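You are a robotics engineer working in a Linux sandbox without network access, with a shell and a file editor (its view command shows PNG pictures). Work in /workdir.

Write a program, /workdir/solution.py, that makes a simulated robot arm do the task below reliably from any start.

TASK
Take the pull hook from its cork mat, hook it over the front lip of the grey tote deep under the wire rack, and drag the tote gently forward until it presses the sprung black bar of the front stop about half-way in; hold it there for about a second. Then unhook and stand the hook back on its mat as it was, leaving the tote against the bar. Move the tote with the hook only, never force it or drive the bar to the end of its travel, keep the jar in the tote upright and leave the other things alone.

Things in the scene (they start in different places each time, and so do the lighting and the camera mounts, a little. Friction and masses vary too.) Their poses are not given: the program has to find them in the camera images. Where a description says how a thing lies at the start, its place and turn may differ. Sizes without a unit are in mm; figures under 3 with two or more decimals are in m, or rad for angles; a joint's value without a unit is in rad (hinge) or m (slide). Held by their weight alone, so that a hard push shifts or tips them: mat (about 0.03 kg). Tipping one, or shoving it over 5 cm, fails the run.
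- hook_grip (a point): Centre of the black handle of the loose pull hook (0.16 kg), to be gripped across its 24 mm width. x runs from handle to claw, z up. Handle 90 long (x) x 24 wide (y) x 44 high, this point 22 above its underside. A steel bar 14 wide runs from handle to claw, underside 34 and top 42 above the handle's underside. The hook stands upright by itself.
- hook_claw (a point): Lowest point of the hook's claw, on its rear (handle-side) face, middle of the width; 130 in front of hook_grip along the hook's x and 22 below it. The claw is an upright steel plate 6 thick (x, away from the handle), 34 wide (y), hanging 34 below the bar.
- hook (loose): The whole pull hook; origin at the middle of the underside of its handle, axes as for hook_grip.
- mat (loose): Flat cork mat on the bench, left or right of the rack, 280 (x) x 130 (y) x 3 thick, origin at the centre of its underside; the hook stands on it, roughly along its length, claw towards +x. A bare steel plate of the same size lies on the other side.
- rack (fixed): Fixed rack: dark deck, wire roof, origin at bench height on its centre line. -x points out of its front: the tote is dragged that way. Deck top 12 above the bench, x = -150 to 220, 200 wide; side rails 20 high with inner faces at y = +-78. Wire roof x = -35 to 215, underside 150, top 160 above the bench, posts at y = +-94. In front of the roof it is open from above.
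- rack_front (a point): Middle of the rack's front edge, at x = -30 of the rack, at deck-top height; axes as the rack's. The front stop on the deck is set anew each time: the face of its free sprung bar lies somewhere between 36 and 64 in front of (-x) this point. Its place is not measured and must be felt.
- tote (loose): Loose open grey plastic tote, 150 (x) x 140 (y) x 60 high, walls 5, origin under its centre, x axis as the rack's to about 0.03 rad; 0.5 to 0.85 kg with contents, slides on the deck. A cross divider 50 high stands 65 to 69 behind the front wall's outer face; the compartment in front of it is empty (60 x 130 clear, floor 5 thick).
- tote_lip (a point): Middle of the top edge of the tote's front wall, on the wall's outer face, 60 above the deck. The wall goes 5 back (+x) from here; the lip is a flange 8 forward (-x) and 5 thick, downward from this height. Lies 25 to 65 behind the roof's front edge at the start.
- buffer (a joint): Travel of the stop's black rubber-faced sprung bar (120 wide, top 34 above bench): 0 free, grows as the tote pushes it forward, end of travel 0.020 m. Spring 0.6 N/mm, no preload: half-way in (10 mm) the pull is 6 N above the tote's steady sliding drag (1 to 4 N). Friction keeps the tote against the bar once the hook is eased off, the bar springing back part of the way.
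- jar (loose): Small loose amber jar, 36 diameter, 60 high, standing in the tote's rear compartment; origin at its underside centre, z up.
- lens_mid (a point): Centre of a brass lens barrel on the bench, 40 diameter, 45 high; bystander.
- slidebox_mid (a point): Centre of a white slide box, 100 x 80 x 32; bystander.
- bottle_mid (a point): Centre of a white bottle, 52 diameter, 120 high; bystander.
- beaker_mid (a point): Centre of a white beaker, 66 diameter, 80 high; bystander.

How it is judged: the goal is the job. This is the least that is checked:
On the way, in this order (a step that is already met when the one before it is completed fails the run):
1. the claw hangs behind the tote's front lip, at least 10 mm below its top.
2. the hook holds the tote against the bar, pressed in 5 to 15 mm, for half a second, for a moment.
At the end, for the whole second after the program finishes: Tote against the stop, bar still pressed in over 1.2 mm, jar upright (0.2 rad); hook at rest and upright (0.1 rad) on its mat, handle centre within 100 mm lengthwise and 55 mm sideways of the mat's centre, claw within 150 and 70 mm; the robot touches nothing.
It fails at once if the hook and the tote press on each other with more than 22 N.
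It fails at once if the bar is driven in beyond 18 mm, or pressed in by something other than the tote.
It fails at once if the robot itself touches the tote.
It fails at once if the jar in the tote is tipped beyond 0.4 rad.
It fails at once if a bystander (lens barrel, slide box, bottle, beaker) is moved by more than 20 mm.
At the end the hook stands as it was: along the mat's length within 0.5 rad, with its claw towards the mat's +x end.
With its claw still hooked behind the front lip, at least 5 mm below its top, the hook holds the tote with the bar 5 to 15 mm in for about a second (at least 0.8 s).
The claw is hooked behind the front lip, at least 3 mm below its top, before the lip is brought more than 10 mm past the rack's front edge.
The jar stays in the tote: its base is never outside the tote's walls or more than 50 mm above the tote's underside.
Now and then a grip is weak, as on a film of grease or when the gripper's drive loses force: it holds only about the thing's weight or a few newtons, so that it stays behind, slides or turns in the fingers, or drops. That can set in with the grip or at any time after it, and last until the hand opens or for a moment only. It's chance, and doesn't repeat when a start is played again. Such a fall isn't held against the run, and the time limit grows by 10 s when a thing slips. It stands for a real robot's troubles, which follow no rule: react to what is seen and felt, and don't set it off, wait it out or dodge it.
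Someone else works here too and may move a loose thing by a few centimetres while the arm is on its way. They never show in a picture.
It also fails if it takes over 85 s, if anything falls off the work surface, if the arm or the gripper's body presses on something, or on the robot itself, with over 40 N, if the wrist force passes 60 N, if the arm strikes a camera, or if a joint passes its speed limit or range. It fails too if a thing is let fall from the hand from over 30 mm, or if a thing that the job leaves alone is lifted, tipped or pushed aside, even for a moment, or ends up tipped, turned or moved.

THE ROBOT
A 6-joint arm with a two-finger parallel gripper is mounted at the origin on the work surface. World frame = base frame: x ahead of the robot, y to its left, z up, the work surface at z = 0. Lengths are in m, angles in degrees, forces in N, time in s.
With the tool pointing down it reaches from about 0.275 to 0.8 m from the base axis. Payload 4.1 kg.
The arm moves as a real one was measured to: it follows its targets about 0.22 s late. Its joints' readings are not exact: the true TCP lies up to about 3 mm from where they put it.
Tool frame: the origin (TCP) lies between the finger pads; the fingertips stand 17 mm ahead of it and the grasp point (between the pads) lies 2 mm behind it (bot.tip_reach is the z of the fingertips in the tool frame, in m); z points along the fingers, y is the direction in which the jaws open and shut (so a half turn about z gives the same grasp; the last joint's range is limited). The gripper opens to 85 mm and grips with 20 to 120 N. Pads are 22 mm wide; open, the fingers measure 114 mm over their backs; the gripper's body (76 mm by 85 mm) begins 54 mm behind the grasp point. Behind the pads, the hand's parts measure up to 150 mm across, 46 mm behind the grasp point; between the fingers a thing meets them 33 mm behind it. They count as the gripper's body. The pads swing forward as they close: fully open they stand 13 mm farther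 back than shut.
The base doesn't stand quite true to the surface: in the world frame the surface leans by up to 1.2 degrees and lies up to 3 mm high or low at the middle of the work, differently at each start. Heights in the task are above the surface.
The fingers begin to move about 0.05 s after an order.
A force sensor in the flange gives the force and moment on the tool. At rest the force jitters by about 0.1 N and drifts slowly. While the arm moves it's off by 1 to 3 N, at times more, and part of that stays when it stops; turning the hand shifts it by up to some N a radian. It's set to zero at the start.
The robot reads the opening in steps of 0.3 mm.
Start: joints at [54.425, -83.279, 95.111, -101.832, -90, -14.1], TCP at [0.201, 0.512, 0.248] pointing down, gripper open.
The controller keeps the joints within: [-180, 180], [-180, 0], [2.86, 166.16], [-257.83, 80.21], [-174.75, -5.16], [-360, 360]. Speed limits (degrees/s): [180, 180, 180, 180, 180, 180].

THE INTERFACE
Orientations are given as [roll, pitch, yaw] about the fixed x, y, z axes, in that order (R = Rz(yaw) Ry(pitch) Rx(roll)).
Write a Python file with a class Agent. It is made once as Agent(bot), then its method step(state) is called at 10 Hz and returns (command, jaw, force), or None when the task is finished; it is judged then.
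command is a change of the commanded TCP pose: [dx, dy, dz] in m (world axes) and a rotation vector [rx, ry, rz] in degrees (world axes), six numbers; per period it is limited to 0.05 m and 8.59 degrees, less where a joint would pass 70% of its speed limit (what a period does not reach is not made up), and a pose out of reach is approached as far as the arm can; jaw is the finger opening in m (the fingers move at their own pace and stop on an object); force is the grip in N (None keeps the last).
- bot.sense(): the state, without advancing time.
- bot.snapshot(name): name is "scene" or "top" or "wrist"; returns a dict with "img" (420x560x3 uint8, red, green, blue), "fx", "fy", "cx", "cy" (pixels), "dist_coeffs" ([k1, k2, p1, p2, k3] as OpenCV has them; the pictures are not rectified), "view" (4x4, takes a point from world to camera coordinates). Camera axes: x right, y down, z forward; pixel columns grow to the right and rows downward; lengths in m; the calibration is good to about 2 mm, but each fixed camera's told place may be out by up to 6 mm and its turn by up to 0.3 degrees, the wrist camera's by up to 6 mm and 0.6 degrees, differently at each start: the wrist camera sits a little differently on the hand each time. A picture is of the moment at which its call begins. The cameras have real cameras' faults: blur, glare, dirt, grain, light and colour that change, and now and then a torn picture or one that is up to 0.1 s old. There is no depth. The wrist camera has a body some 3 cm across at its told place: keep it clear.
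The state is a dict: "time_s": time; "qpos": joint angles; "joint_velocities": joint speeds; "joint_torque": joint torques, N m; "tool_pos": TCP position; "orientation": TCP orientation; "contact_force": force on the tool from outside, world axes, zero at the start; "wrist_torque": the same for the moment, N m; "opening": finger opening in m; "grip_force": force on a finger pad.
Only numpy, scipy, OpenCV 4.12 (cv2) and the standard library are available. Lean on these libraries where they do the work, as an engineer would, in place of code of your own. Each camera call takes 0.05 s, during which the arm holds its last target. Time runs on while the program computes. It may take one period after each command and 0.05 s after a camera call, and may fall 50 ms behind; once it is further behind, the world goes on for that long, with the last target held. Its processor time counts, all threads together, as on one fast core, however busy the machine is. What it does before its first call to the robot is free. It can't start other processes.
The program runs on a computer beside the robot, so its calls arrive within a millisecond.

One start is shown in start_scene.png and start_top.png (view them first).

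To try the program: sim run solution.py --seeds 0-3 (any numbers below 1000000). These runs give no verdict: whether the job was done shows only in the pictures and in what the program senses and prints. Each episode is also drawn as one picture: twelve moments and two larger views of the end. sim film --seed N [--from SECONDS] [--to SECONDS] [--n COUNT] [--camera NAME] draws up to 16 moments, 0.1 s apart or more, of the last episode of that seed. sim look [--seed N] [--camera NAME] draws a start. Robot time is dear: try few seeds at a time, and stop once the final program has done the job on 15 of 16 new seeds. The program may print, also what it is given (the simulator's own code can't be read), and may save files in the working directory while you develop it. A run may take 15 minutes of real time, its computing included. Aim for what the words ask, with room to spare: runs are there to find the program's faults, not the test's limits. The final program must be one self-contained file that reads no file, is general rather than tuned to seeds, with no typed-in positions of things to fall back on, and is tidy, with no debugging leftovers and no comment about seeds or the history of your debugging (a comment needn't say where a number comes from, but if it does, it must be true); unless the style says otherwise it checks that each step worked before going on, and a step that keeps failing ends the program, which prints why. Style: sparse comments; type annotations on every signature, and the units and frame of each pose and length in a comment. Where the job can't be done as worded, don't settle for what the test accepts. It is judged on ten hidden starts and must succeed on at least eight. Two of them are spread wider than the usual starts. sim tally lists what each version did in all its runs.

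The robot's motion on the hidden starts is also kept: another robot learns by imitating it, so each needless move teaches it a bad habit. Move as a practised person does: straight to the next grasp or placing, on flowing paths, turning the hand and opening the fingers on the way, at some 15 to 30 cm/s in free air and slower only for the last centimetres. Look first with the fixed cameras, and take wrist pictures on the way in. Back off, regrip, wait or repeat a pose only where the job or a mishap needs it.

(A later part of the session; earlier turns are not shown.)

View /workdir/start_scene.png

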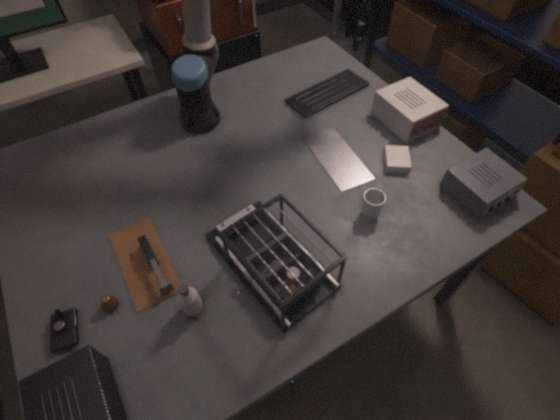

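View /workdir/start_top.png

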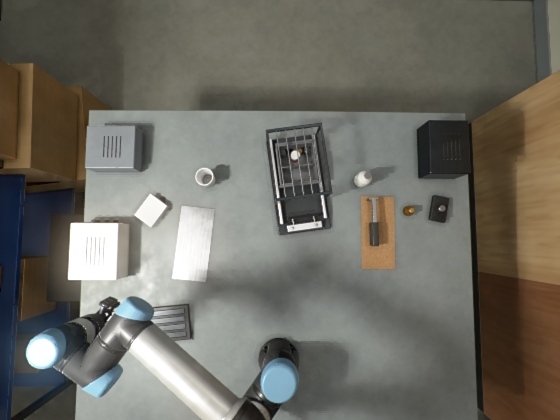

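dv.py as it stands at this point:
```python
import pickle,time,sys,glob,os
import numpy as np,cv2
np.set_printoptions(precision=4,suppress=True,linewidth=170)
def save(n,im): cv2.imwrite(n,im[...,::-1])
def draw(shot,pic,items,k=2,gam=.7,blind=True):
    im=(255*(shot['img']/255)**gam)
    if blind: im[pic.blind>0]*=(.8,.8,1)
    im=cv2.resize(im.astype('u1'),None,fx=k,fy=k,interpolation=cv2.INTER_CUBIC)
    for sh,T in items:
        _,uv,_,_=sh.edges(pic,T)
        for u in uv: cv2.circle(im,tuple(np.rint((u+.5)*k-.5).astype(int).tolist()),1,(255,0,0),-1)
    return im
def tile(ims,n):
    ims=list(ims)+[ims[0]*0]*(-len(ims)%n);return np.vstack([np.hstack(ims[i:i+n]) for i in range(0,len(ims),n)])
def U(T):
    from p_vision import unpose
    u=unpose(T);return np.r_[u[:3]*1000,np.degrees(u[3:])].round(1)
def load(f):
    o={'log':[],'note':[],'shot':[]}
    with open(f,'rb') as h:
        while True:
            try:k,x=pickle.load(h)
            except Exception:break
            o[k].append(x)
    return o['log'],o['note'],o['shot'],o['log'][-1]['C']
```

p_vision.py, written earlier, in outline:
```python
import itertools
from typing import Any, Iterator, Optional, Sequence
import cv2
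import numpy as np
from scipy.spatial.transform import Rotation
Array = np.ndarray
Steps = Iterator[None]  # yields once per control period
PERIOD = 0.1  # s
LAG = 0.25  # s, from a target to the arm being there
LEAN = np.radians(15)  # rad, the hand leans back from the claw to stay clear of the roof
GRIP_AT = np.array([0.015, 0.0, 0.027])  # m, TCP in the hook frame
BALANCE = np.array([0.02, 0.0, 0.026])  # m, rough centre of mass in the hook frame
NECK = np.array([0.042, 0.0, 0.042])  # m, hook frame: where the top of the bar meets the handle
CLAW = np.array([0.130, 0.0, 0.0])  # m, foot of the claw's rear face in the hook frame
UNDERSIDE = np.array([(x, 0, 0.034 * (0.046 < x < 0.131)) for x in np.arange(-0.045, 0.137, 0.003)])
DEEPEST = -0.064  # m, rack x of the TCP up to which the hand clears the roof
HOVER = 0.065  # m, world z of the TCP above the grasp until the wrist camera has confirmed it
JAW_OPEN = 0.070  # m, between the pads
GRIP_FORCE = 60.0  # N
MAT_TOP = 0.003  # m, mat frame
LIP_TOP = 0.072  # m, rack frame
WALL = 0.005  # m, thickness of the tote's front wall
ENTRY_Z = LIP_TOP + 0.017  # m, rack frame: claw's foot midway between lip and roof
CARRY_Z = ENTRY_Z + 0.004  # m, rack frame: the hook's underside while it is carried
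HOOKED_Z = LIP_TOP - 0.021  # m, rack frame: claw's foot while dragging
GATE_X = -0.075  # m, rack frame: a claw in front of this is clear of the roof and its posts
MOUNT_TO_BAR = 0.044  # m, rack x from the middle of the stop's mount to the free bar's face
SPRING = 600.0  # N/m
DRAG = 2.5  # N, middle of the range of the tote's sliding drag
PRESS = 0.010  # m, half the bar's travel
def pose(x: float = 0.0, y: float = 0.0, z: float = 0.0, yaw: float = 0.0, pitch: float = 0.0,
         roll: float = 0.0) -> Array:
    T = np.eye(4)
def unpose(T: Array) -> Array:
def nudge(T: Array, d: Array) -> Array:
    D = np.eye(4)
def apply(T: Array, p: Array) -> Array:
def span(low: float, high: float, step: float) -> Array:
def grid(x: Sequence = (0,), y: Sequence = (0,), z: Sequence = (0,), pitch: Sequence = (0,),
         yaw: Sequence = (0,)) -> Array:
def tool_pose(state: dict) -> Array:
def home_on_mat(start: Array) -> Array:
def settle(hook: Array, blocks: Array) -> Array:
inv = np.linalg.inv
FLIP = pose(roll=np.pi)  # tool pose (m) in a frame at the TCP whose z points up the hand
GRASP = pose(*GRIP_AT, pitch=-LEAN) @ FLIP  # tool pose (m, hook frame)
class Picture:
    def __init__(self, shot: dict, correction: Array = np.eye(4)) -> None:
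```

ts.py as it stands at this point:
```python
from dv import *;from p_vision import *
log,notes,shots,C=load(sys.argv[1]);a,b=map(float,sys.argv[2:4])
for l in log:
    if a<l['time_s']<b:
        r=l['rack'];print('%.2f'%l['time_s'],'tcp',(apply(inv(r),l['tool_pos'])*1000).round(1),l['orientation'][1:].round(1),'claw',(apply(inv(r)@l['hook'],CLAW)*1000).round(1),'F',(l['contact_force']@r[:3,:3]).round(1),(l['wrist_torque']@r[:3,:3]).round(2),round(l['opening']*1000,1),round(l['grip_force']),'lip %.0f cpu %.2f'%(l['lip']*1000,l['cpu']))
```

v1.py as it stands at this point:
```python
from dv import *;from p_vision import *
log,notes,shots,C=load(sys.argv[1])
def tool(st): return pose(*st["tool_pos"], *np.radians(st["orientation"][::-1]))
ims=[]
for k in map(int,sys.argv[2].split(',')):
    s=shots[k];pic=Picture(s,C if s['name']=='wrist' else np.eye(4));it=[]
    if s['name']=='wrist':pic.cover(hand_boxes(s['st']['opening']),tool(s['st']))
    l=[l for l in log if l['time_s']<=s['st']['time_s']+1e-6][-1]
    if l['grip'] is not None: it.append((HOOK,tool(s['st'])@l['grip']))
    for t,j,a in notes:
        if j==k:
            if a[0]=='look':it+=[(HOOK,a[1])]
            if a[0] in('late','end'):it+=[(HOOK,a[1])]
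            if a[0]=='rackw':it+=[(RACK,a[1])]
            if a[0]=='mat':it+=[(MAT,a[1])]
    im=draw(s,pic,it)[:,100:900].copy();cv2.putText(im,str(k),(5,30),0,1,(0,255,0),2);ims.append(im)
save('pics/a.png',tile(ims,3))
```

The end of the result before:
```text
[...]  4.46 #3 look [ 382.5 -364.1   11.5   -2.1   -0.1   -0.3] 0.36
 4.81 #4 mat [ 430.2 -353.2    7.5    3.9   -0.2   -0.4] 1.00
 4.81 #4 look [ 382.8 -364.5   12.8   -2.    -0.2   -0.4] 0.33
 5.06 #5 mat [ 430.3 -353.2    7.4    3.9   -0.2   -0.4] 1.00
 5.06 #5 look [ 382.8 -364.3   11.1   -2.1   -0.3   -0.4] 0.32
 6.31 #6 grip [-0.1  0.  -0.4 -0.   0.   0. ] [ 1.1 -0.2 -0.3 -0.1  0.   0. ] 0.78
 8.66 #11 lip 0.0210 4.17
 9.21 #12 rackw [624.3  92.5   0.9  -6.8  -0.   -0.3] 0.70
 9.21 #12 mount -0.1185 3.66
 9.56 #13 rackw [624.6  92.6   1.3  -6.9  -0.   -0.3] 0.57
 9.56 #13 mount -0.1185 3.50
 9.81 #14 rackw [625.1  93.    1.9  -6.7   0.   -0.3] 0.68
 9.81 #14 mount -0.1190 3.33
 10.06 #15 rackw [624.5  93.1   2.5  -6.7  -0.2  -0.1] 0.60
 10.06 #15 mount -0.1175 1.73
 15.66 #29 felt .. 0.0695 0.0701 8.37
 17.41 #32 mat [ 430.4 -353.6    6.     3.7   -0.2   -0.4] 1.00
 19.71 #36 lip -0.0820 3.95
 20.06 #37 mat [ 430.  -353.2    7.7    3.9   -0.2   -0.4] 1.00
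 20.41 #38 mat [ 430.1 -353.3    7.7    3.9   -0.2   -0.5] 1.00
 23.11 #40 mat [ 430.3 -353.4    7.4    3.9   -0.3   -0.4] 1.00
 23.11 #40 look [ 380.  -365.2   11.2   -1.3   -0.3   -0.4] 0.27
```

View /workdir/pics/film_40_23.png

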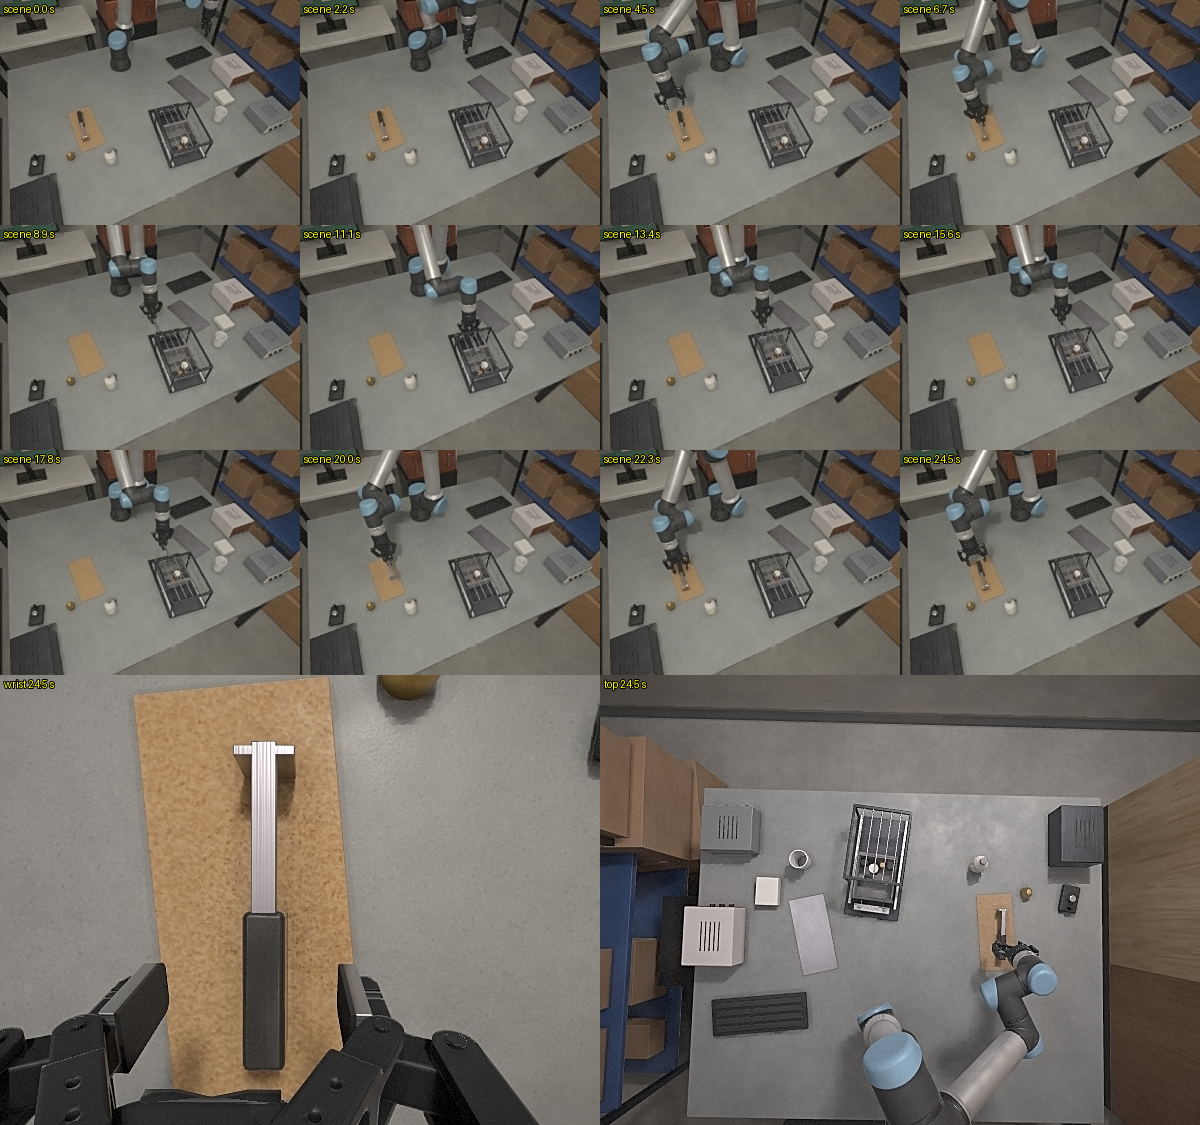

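```bash
cd /workdir && export OPENBLAS_NUM_THREADS=1 && cat > gz.py <<'E'
from dv import *;from p_vision import *
for f in sys.argv[1:]:
    log,notes,shots,C=load(f)
    j=np.array([l['jaw'] for l in log]);c=np.flatnonzero(np.diff(j)<0);o=np.flatnonzero(np.diff(j)>0)
    if len(c)!=1 or len(o)!=1: continue
    g=[k for k,l in enumerate(log) if l['grip'] is not None]
    a=log[g[0]];b=log[o[0]+1]
    Fg=max(np.linalg.norm(l['contact_force']) for l in log[c[0]:g[0]+5])
    print(f,'grasp',(a['tool_pos']*1e3).round(1),a['orientation'].round(1),'F %.0f'%Fg,'release',(b['tool_pos']*1e3).round(1),b['orientation'].round(1),'zmin %.1f'%min(l['tool_pos'][2]*1e3 for l in log[o[0]:]),'F %.0f'%max(np.linalg.norm(l['contact_force']) for l in log[o[0]-2:]),'open',round(a['opening']*1e3,1),round(b['opening']*1e3,1),'mingrip',round(min(log[k]['grip_force'] for k in g)))
E
python3 gz.py data/r_* data/o/r_18[68]* data/o/r_19*; python3 ts.py data/r_19780_124301.pkl 3.5 16 | cut -c1-170; python3 v1.py data/r_19780_124301.pkl 6,7,11,30,34,38
```

View /workdir/pics/a.png

```text
data/r_19779_126667.pkl grasp [486.3 292.   32.8] [-179.5  -15.5  155.9] F 8 release [498.5 289.2  33.8] [-179.5  -15.9  170.1] zmin 33.5 F 3 open 23.2 23.2 mingrip 59
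data/r_19779_128660.pkl grasp [ 397.8 -365.    40.2] [179.6 -15.2  -1.9] F 11 release [ 395.2 -365.4   40.1] [179.5 -15.3  -1.2] zmin 39.5 F 45 open 23.2 23.2 mingrip 59
data/r_19780_124301.pkl grasp [497.  350.8  29.4] [179.8 -14.8   9.2] F 7 release [478.5 349.5  33.9] [179.8 -14.8   8.2] zmin 33.0 F 25 open 23.2 22.9 mingrip 17
data/r_19780_127863.pkl grasp [464.2 222.8  28.7] [-179.8  -14.3  169.6] F 12 release [465.6 222.   29.1] [-179.8  -14.3  169. ] zmin 28.8 F 8 open 23.2 23.2 mingrip 59
data/o/r_18617_126888.pkl grasp [496.5 285.7  32.7] [179.8 -14.4   4.9] F 7 release [496.9 276.5  32.7] [179.8 -14.3   4.2] zmin 32.3 F 9 open 23.4 23.4 mingrip 59
data/o/r_18617_126953.pkl grasp [ 443.  -320.1   25. ] [-179.7  -14.3 -165.1] F 7 release [ 422.2 -319.    25. ] [-179.8  -13.9 -176.8] zmin 24.8 F 3 open 23.2 23.2 mingrip 59
data/o/r_18838_123818.pkl grasp [ 463.6 -283.2   27.3] [-179.7  -15.2  -14.1] F 10 release [572.1  34.   67.8] [-179.3  -17.5   -5. ] zmin 67.8 F 79 open 23.2 23.2 mingrip 18
data/o/r_18838_125754.pkl grasp [ 369.7 -275.2   24.6] [-179.6  -15.    17.2] F 15 release [ 351.8 -273.8   26.1] [-179.4  -15.    -1. ] zmin 26.0 F 3 open 23.4 23.2 mingrip 59
data/o/r_18838_127322.pkl grasp [424.3 338.9  38.1] [180.  -14.9   4.8] F 11 release [440.  342.6  40.9] [179.9 -15.2   4.7] zmin 40.8 F 6 open 22.9 22.9 mingrip 59
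data/o/r_18838_127448.pkl grasp [ 388.2 -306.5   35.6] [ 179.9  -15.5 -168.2] F 12 release [ 371.  -308.    36.1] [ 179.9  -15.5 -174.1] zmin 36.1 F 7 open 23.2 23.2 mingrip 59
data/o/r_19067_126744.pkl grasp [406.5 442.4  38.1] [-179.7  -15.2  -11.6] F 9 release [393.4 334.2 124.8] [-179.7  -15.1  -10.2] zmin 124.4 F 3 open 23.2 7.3 mingrip 0
data/o/r_19443_126744.pkl grasp [406.2 443.1  38. ] [-179.8  -14.9  -11.7] F 8 release [393.1 334.5 124.1] [-179.7  -15.   -10.3] zmin 123.8 F 4 open 23.2 7.3 mingrip 0
data/o/r_19443_127077.pkl grasp [410.4 226.8  33. ] [179.9 -14.6 -10. ] F 15 release [497.6 -37.8  97.8] [-179.9  -14.7    7.6] zmin 97.8 F 29 open 23.2 7.3 mingrip 0
3.56 tcp [-131.   492.1   66.2] [-14.8   9.2] claw [-16.9 505.2   0.3] F [-0.2  0.4  0.5] [-0.01  0.4   0.04] 70.1 0 lip -3 cpu 0.00
3.66 tcp [-131.   492.    53.7] [-14.7   9.2] claw [-16.9 505.2   0.3] F [0.5 1.1 0.2] [-0.01  0.4   0.02] 70.1 0 lip -3 cpu 0.00
3.76 tcp [-131.   491.9   42.8] [-14.7   9.2] claw [-16.9 505.2   0.3] F [ 0.4  1.7 -0.6] [-0.03  0.42  0.02] 70.1 0 lip -3 cpu 0.00
3.86 tcp [-131.1  491.9   35.2] [-14.7   9.2] claw [-16.9 505.2   0.3] F [0.1 1.  0.1] [-0.    0.4   0.02] 70.1 0 lip -3 cpu 0.00
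3.96 tcp [-131.1  491.8   30.8] [-14.7   9.2] claw [-16.9 505.2   0.3] F [0.5 2.  0. ] [-0.01  0.42  0.04] 64.3 0 lip -3 cpu 0.00
4.06 tcp [-131.1  491.8   28.9] [-14.7   9.2] claw [-16.9 505.2   0.3] F [0.3 1.7 0.2] [-0.    0.4   0.04] 49.4 0 lip -3 cpu 0.00
4.16 tcp [-131.1  491.8   28. ] [-14.7   9.2] claw [-16.9 505.2   0.3] F [0.1 1.6 0.6] [-0.    0.39  0.04] 34.3 0 lip -3 cpu 0.00
4.26 tcp [-131.1  491.9   27.9] [-14.8   9.2] claw [-16.9 505.2   0.3] F [-1.2  2.4  6. ] [0.24 0.35 0.1 ] 23.2 60 lip -3 cpu 0.00
4.36 tcp [-131.1  491.9   27.9] [-14.8   9.2] claw [-16.7 505.9  -0.8] F [-2.8  1.1  6. ] [-0.17  0.85 -0.01] 23.2 60 lip -3 cpu 0.02
4.51 tcp [-131.   491.9   27.8] [-14.8   9.2] claw [-16.7 505.9  -0.8] F [0.8 2.2 1. ] [0.12 0.19 0.06] 23.7 33 lip -3 cpu 0.00
4.61 tcp [-131.2  491.8   27.9] [-14.7   9.2] claw [-16.9 505.8  -0.8] F [-0.2  1.4 -2.3] [-0.03  0.51  0.03] 23.7 18 lip -3 cpu 0.00
4.71 tcp [-131.3  491.8   30.2] [-14.7   9.2] claw [-17.  505.7   1.4] F [ 0.6  1.8 -1.6] [-0.01  0.49  0.04] 23.7 17 lip -3 cpu 0.00
4.81 tcp [-131.4  491.8   36.5] [-14.7   9.2] claw [-17.1 505.7   7.7] F [-0.4  2.  -2.3] [-0.05  0.56  0.04] 22.9 63 lip -3 cpu 0.00
4.91 tcp [-131.3  491.6   48. ] [-14.7   9.2] claw [-17.  505.6  19.2] F [ 0.5  2.3 -2.7] [-0.03  0.55  0.03] 22.9 63 lip -3 cpu 0.03
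5.06 tcp [-131.6  490.    70. ] [-14.8   9.2] claw [-17.3 504.1  41.4] F [ 0.4  1.6 -2. ] [-0.01  0.52  0.05] 22.9 63 lip -3 cpu 0.00
5.16 tcp [-132.8  486.5   84.2] [-14.8   9.1] claw [-18.4 500.6  55.6] F [-0.5  1.8 -2.3] [0.04 0.51 0.07] 22.9 63 lip -3 cpu 0.00
5.26 tcp [-135.1  479.1   98.4] [-14.8   9. ] claw [-20.7 493.   69.9] F [ 0.2  2.7 -1.4] [0.06 0.48 0.08] 22.9 63 lip -3 cpu 0.00
5.36 tcp [-138.7  466.8  109.5] [-14.9   8.8] claw [-24.2 480.4  81.1] F [ 1.3  1.9 -1.5] [0.06 0.48 0.06] 22.9 64 lip -3 cpu 0.00
5.46 tcp [-143.8  449.1  116.1] [-14.9   8.6] claw [-29.2 462.2  87.7] F [ 1.1  2.5 -1.1] [0.07 0.48 0.06] 22.9 64 lip -3 cpu 0.02
5.61 tcp [-152.5  418.3  120. ] [-14.9   8.1] claw [-37.9 430.4  91.6] F [-0.1  1.6 -0.7] [0.05 0.51 0.06] 22.9 64 lip -3 cpu 0.00
5.71 tcp [-158.4  396.5  120.9] [-14.9   7.8] claw [-43.8 408.1  92.5] F [-0.6  2.2 -1.7] [0.04 0.53 0.07] 22.9 64 lip -3 cpu 0.00
5.81 tcp [-165.   370.6  121.3] [-14.9   7.4] claw [-50.2 381.4  92.8] F [-0.3  1.3 -1.4] [0.01 0.53 0.04] 22.9 64 lip -3 cpu 0.00
5.91 tcp [-171.5  342.4  121.5] [-14.8   7. ] claw [-56.7 352.4  93. ] F [ 0.7  1.9 -0.7] [-0.01  0.54  0.04] 22.9 64 lip -3 cpu 0.00
6.01 tcp [-177.4  313.3  121.5] [-14.8   6.6] claw [-62.5 322.5  93. ] F [-1.1  3.3 -2. ] [-0.01  0.57  0.05] 22.9 64 lip -3 cpu 0.02
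6.16 tcp [-183.8  273.6  121.3] [-14.8   6. ] claw [-68.8 281.5  92.9] F [-0.1  2.6 -1.5] [-0.01  0.56  0.05] 22.9 64 lip -3 cpu 0.00
6.26 tcp [-186.3  249.7  121.2] [-14.8   5.7] claw [-71.3 256.9  92.8] F [ 0.4  3.  -0.8] [0.04 0.56 0.07] 22.9 64 lip -3 cpu 0.00
6.36 tcp [-187.7  223.   121.2] [-14.8   5.3] claw [-72.7 229.5  92.7] F [-1.5  1.9 -2.4] [0.02 0.56 0.07] 22.9 64 lip -3 cpu 0.00
6.46 tcp [-188.4  194.7  121.1] [-14.8   4.9] claw [-73.3 200.4  92.6] F [-0.6  2.1 -1.2] [-0.01  0.54  0.03] 22.9 64 lip -3 cpu 0.00
6.56 tcp [-188.6  165.6  121.1] [-14.8   4.4] claw [-73.5 170.4  92.6] F [-0.3  2.6 -1.8] [-0.01  0.54  0.04] 22.9 64 lip -3 cpu 0.02
6.71 tcp [-189.   125.7  121.1] [-14.8   3.8] claw [-73.8 129.2  92.6] F [ 0.2  2.1 -1.8] [0.   0.55 0.06] 22.9 64 lip -3 cpu 0.00
6.81 tcp [-189.2  102.2  121.1] [-14.8   3.5] claw [-74.  105.1  92.7] F [-0.5  0.4 -1.5] [0.01 0.56 0.02] 22.9 64 lip -3 cpu 0.02
6.96 tcp [-189.4   68.7  121.2] [-14.8   3. ] claw [-74.2  70.6  92.7] F [ 1.8  2.6 -1.6] [-0.01  0.53  0.05] 22.9 64 lip -3 cpu 0.00
7.06 tcp [-189.6   50.3  121.2] [-14.9   2.7] claw [-74.4  51.7  92.8] F [-0.1  0.8 -2.9] [-0.03  0.54  0.04] 22.9 64 lip -3 cpu 0.00
7.16 tcp [-189.6   33.3  121.2] [-14.9   2.5] claw [-74.3  34.1  92.8] F [-0.5  0.8 -0.8] [-0.06  0.55  0.01] 22.9 64 lip -3 cpu 0.00
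7.26 tcp [-189.    19.6  121.2] [-14.9   2.3] claw [-73.8  20.1  92.8] F [-0.2  1.2 -1.5] [-0.07  0.57  0.05] 22.9 64 lip -3 cpu 0.00
7.36 tcp [-189.4    8.8  120.8] [-14.9   2.1] claw [-74.1   8.   92.4] F [-0.8  1.5 -2. ] [-0.06  0.6   0.03] 22.9 64 lip -3 cpu 0.05
7.51 tcp [-183.5    1.8  120.6] [-14.9   2. ] claw [-68.2   0.8  92.2] F [-0.6  1.4 -1.1] [-0.03  0.6   0.02] 22.9 64 lip -3 cpu 0.00
7.61 tcp [-177.4   -0.1  120.4] [-14.9   2. ] claw [-62.1  -1.1  92. ] F [-1.1  1.6 -1.5] [0.   0.61 0.05] 22.9 64 lip -3 cpu 0.00
7.71 tcp [-168.4   -0.5  120.4] [-14.9   2.1] claw [-53.1  -1.6  92. ] F [-0.5  2.4 -1.5] [0.   0.62 0.08] 22.9 64 lip -3 cpu 0.04
7.86 tcp [-152.    -0.4  119.9] [-14.9   2.2] claw [-36.7  -1.1  91.5] F [-0.6  1.9 -0.9] [0.03 0.55 0.05] 22.9 64 lip -3 cpu 0.00
7.96 tcp [-141.4   -0.1  119.8] [-14.9   2.3] claw [-26.1  -0.7  91.5] F [-0.4  2.2 -1.6] [0.01 0.56 0.06] 22.9 64 lip -3 cpu 0.04
8.11 tcp [-125.2    0.1  119.2] [-14.9   2.4] claw [-9.9 -0.3 90.8] F [-0.8  1.8 -1.5] [0.01 0.53 0.05] 22.9 64 lip -3 cpu 0.00
8.21 tcp [-116.3    0.3  118.8] [-14.9   2.5] claw [-1.  -0.  90.4] F [-0.3  1.7 -1. ] [0.02 0.51 0.04] 22.9 64 lip -3 cpu 0.05
8.36 tcp [-105.2    0.3  118.1] [-14.9   2.5] claw [10.1  0.  89.7] F [ 0.1  1.5 -2.1] [0.   0.52 0.06] 22.9 64 lip -3 cpu 0.00
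8.46 tcp [-100.3    0.3  117.5] [-14.9   2.5] claw [15.   0.1 89.1] F [-0.1  2.  -2.2] [0.01 0.51 0.06] 22.9 64 lip -3 cpu 0.00
8.56 tcp [-96.8   0.2 115.8] [-14.9   2.6] claw [18.4  0.1 87.4] F [-0.5  1.5 -1.6] [0.02 0.48 0.05] 22.9 64 lip -3 cpu 0.00
8.66 tcp [-94.9   0.2 112. ] [-14.9   2.6] claw [20.4  0.  83.6] F [ 0.5  2.7 -1.3] [0.01 0.5  0.05] 22.9 64 lip -3 cpu 0.00
8.76 tcp [-94.    0.1 105.7] [-14.9   2.6] claw [21.3  0.  77.3] F [-0.5  1.5 -1.4] [0.02 0.52 0.05] 22.9 64 lip -3 cpu 0.00
8.86 tcp [-93.5   0.1  97.9] [-14.9   2.6] claw [21.7  0.  69.6] F [ 0.1  1.6 -0.7] [0.02 0.54 0.04] 22.9 64 lip -3 cpu 0.00
8.96 tcp [-93.4   0.1  90.5] [-14.9   2.6] claw [21.8  0.  62.1] F [ 1.6  1.3 -2.2] [0.03 0.55 0.03] 22.9 64 lip -3 cpu 0.00
9.06 tcp [-93.5   0.1  85. ] [-14.9   2.6] claw [21.8  0.  56.6] F [-0.1  1.6 -1.8] [0.02 0.51 0.04] 22.9 64 lip -3 cpu 0.00
9.16 tcp [-94.1   0.1  81.7] [-14.9   2.6] claw [21.1  0.  53.3] F [ 0.1  2.1 -1.4] [0.03 0.51 0.05] 22.9 64 lip -3 cpu 0.02
9.31 tcp [-96.5   0.1  79.8] [-14.9   2.6] claw [18.7  0.1 51.4] F [ 1.1  1.7 -1.9] [0.01 0.5  0.02] 22.9 64 lip -3 cpu 0.00
9.41 tcp [-99.2   0.1  79.5] [-14.9   2.6] claw [16.1  0.1 51.1] F [ 1.   1.3 -1.1] [0.03 0.49 0.02] 22.9 64 lip -3 cpu 0.00
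9.51 tcp [-103.4    0.1   79.3] [-14.9   2.6] claw [11.9  0.  50.9] F [ 0.9  1.9 -2. ] [0.   0.53 0.04] 22.9 64 lip -3 cpu 0.02
9.66 tcp [-110.5    0.1   79.2] [-14.9   2.6] claw [ 4.7  0.  50.8] F [ 0.9  1.8 -1.9] [0.02 0.53 0.05] 22.9 64 lip -3 cpu 0.00
9.76 tcp [-115.     0.1   79.3] [-14.9   2.6] claw [ 0.3 -0.  51. ] F [ 4.   0.7 -3. ] [-0.14 -0.24 -0.11] 22.9 63 lip -5 cpu 0.00
9.86 tcp [-120.3    0.    79.3] [-14.9   2.6] claw [-5.1 -0.  51. ] F [ 3.6  1.3 -2.7] [-0.14 -0.27 -0.1 ] 22.9 63 lip -10 cpu 0.02
10.01 tcp [-128.1    0.1   79.4] [-14.9   2.6] claw [-12.8  -0.   51. ] F [ 5.1  1.  -3. ] [-0.1  -0.3  -0.09] 22.9 63 lip -18 cpu 0.00
10.11 tcp [-132.9    0.1   79.3] [-14.9   2.6] claw [-17.6   0.   51. ] F [ 5.5  1.4 -3. ] [-0.02 -0.32 -0.01] 22.9 63 lip -23 cpu 0.00
10.21 tcp [-138.3    0.1   79.3] [-14.9   2.6] claw [-23.    0.1  51. ] F [ 4.6  1.8 -2.7] [ 0.   -0.33  0.01] 22.9 63 lip -28 cpu 0.02
10.36 tcp [-146.1    0.1   79.4] [-14.9   2.6] claw [-30.8   0.1  51.1] F [ 4.3  0.8 -3.3] [ 0.01 -0.32  0.01] 22.9 63 lip -36 cpu 0.00
10.46 tcp [-150.9    0.1   79.4] [-14.9   2.6] claw [-35.6   0.1  51.1] F [ 4.9  1.8 -3.4] [ 0.02 -0.35  0.03] 22.9 63 lip -41 cpu 0.00
10.56 tcp [-156.3    0.1   79.4] [-14.9   2.6] claw [-41.    0.1  51.1] F [ 4.5  1.3 -2.8] [ 0.01 -0.36  0.01] 22.9 63 lip -46 cpu 0.02
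10.71 tcp [-163.8    0.1   79.4] [-14.9   2.6] claw [-48.5   0.1  51.1] F [ 4.6  1.5 -2.8] [ 0.03 -0.35  0.03] 22.9 63 lip -54 cpu 0.00
10.81 tcp [-168.     0.1   79.4] [-14.9   2.6] claw [-52.7   0.1  51.1] F [ 4.   1.  -2.6] [ 0.02 -0.37  0.02] 22.9 63 lip -58 cpu 0.00
10.91 tcp [-171.9    0.1   79.4] [-14.9   2.6] claw [-56.7   0.1  51.1] F [ 4.3  1.2 -3.3] [ 0.01 -0.35  0.02] 22.9 63 lip -62 cpu 0.02
11.06 tcp [-176.8    0.1   79.4] [-14.9   2.6] claw [-61.5   0.1  51.1] F [ 4.9  2.3 -2.6] [ 0.04 -0.37  0.04] 22.9 63 lip -66 cpu 0.00
11.16 tcp [-179.2    0.1   79.4] [-14.9   2.6] claw [-63.9   0.1  51.1] F [ 4.9  1.7 -2.1] [ 0.03 -0.39  0.04] 22.9 63 lip -69 cpu 0.00
11.26 tcp [-181.5    0.1   79.4] [-14.9   2.6] claw [-66.2   0.1  51.1] F [ 5.4  1.7 -2.8] [ 0.   -0.4   0.02] 22.9 63 lip -71 cpu 0.02
11.41 tcp [-184.3    0.1   79.4] [-14.9   2.6] claw [-69.    0.1  51.1] F [ 4.9  1.8 -2.2] [ 0.02 -0.47  0.02] 22.9 63 lip -74 cpu 0.00
11.51 tcp [-185.9    0.1   79.4] [-14.9   2.6] claw [-70.6   0.1  51.1] F [ 4.9  1.7 -3.3] [-0.   -0.49  0.02] 22.9 63 lip -76 cpu 0.00
11.61 tcp [-187.6    0.1   79.4] [-14.9   2.6] claw [-72.3   0.1  51.1] F [ 4.8  1.9 -2.6] [ 0.01 -0.48  0.  ] 22.9 63 lip -77 cpu 0.02
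11.76 tcp [-189.9    0.1   79.4] [-14.9   2.6] claw [-74.6   0.1  51.1] F [ 5.3  1.3 -2.7] [-0.   -0.48  0.01] 22.9 63 lip -80 cpu 0.00
11.86 tcp [-191.3    0.1   79.4] [-14.9   2.6] claw [-76.    0.1  51.1] F [ 5.2  0.9 -2.8] [ 0.01 -0.52  0.02] 22.9 63 lip -81 cpu 0.00
11.96 tcp [-192.8    0.1   79.4] [-14.9   2.6] claw [-77.5   0.1  51.2] F [ 5.   1.6 -2.4] [ 0.05 -0.67  0.04] 22.9 63 lip -82 cpu 0.02
12.11 tcp [-194.8    0.2   79.4] [-14.9   2.6] claw [-79.5   0.1  51.2] F [ 6.1  1.5 -2.9] [ 0.03 -0.82 -0.01] 22.9 63 lip -84 cpu 0.00
12.21 tcp [-196.     0.2   79.5] [-14.9   2.6] claw [-80.7   0.1  51.2] F [ 7.   1.5 -3.3] [ 0.04 -0.94 -0.  ] 22.9 63 lip -86 cpu 0.00
12.31 tcp [-197.4    0.2   79.5] [-15.    2.6] claw [-82.1   0.1  51.2] F [ 7.2  1.3 -3.6] [ 0.03 -1.05 -0.  ] 22.9 63 lip -87 cpu 0.02
12.46 tcp [-199.2    0.2   79.5] [-15.    2.6] claw [-83.9   0.2  51.3] F [ 8.   1.2 -3.8] [ 0.04 -1.19 -0.02] 22.9 63 lip -89 cpu 0.00
12.56 tcp [-200.     0.2   79.5] [-15.    2.6] claw [-84.7   0.2  51.3] F [ 8.3  1.3 -3.5] [ 0.05 -1.27 -0.02] 22.9 63 lip -90 cpu 0.00
12.66 tcp [-200.7    0.2   79.5] [-15.    2.6] claw [-85.4   0.2  51.3] F [ 9.   1.3 -3.7] [ 0.05 -1.34 -0.02] 22.9 63 lip -90 cpu 0.00
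12.76 tcp [-201.1    0.2   79.5] [-15.    2.6] claw [-85.8   0.2  51.3] F [ 8.9  1.7 -4. ] [ 0.04 -1.37 -0.01] 22.9 63 lip -91 cpu 0.00
12.86 tcp [-201.3    0.2   79.5] [-15.    2.6] claw [-86.    0.2  51.3] F [ 9.   1.5 -4. ] [ 0.04 -1.38 -0.  ] 22.9 63 lip -91 cpu 0.02
13.01 tcp [-201.4    0.2   79.5] [-15.    2.6] claw [-86.1   0.2  51.3] F [ 9.3  1.8 -4.2] [ 0.05 -1.39 -0.01] 22.9 63 lip -91 cpu 0.00
13.11 tcp [-201.5    0.2   79.5] [-15.    2.6] claw [-86.1   0.2  51.3] F [ 8.9  1.8 -4.2] [ 0.04 -1.4  -0.01] 22.9 63 lip -91 cpu 0.00
13.21 tcp [-201.5    0.2   79.5] [-15.    2.6] claw [-86.1   0.2  51.3] F [ 9.2  1.8 -4. ] [ 0.03 -1.42 -0.01] 22.9 63 lip -91 cpu 0.02
13.36 tcp [-201.5    0.2   79.5] [-15.    2.6] claw [-86.1   0.2  51.3] F [ 9.2  2.  -4.3] [ 0.04 -1.44 -0.01] 22.9 63 lip -91 cpu 0.00
13.46 tcp [-201.5    0.2   79.5] [-15.    2.6] claw [-86.1   0.2  51.3] F [ 9.3  2.2 -4.3] [ 0.03 -1.44 -0.  ] 22.9 63 lip -91 cpu 0.00
13.56 tcp [-201.5    0.2   79.5] [-15.    2.6] claw [-86.1   0.2  51.3] F [ 9.1  2.2 -4.1] [ 0.04 -1.42 -0.01] 22.9 63 lip -91 cpu 0.02
13.71 tcp [-201.5    0.2   79.5] [-15.    2.6] claw [-86.2   0.2  51.3] F [ 9.3  1.9 -4. ] [ 0.04 -1.39 -0.  ] 22.9 63 lip -91 cpu 0.00
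13.81 tcp [-201.5    0.2   79.5] [-15.    2.6] claw [-86.1   0.2  51.3] F [ 8.8  2.2 -3.7] [ 0.06 -1.32  0.01] 22.9 63 lip -91 cpu 0.00
13.91 tcp [-201.4    0.2   79.5] [-15.    2.6] claw [-86.1   0.2  51.2] F [ 7.3  2.4 -3.1] [ 0.12 -1.    0.05] 22.9 63 lip -91 cpu 0.00
14.01 tcp [-201.4    0.2   79.4] [-14.9   2.6] claw [-86.1   0.2  51.1] F [ 2.6  2.5 -1.6] [ 0.17 -0.12  0.12] 22.9 64 lip -91 cpu 0.00
14.11 tcp [-201.     0.2   79.3] [-14.9   2.6] claw [-85.8   0.1  51. ] F [ 1.3  2.1 -1.1] [0.18 0.11 0.15] 22.9 64 lip -91 cpu 0.03
14.26 tcp [-200.1    0.2   79.3] [-14.9   2.6] claw [-84.8   0.1  51. ] F [ 0.5  1.8 -1.2] [0.08 0.26 0.06] 22.9 64 lip -91 cpu 0.00
14.36 tcp [-199.3    0.1   79.3] [-14.9   2.6] claw [-84.    0.1  50.9] F [-0.1  1.1 -2. ] [0.01 0.43 0.04] 22.9 64 lip -91 cpu 0.00
14.46 tcp [-198.2    0.1   79.2] [-14.9   2.6] claw [-83.    0.1  50.9] F [ 0.3  1.5 -2.3] [-0.01  0.55  0.05] 22.9 64 lip -91 cpu 0.00
14.56 tcp [-197.     0.1   79.2] [-14.9   2.6] claw [-81.7   0.1  50.8] F [-0.1  1.2 -1.7] [0.02 0.53 0.03] 22.9 64 lip -91 cpu 0.00
14.66 tcp [-195.7    0.1   79.2] [-14.9   2.6] claw [-80.4   0.1  50.8] F [ 0.1  1.5 -2.1] [0.01 0.54 0.03] 22.9 64 lip -91 cpu 0.03
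14.81 tcp [-194.1    0.1   79.2] [-14.9   2.6] claw [-78.8   0.1  50.8] F [-0.6  1.2 -1.9] [-0.    0.55  0.04] 22.9 64 lip -91 cpu 0.00
14.91 tcp [-193.3    0.1   79.2] [-14.9   2.6] claw [-78.1   0.1  50.8] F [-0.7  1.2 -1.7] [0.   0.54 0.03] 22.9 64 lip -91 cpu 0.00
15.01 tcp [-192.6    0.1   79.2] [-14.9   2.6] claw [-77.3   0.1  50.8] F [-0.4  1.7 -2. ] [0.   0.56 0.04] 22.9 64 lip -91 cpu 0.00
15.11 tcp [-191.6    0.1   79.2] [-14.9   2.6] claw [-76.3   0.1  50.8] F [-0.3  1.8 -1.6] [0.03 0.54 0.05] 22.9 64 lip -91 cpu 0.00
15.21 tcp [-189.9    0.1   79.2] [-14.9   2.6] claw [-74.7   0.1  50.9] F [ 0.4  1.1 -1.8] [0.01 0.55 0.03] 22.9 64 lip -91 cpu 0.00
15.31 tcp [-187.9    0.2   79.7] [-14.9   2.6] claw [-72.7   0.1  51.3] F [ 0.   1.7 -2.4] [-0.    0.54  0.04] 22.9 64 lip -91 cpu 0.11
15.46 tcp [-185.5    0.2   83. ] [-14.9   2.6] claw [-70.2   0.1  54.6] F [-0.4  1.4 -2.4] [-0.    0.56  0.04] 22.9 64 lip -91 cpu 0.00
15.56 tcp [-184.7    0.2   88.1] [-14.9   2.6] claw [-69.5   0.1  59.7] F [-0.5  1.7 -2.4] [0.02 0.56 0.06] 22.9 64 lip -91 cpu 0.00
15.66 tcp [-184.2    0.2   96.5] [-14.9   2.6] claw [-69.    0.1  68.1] F [ 0.   1.6 -2.3] [0.01 0.54 0.04] 22.9 64 lip -91 cpu 0.00
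15.76 tcp [-184.     0.1  105.9] [-14.9   2.6] claw [-68.7   0.1  77.5] F [ 0.1  1.2 -1. ] [-0.01  0.52  0.02] 22.9 64 lip -91 cpu 0.00
15.86 tcp [-183.9    0.4  113.3] [-14.9   2.6] claw [-68.6   0.3  85. ] F [-0.3  2.1 -0.9] [-0.01  0.51  0.04] 22.9 64 lip -91 cpu 0.02
```

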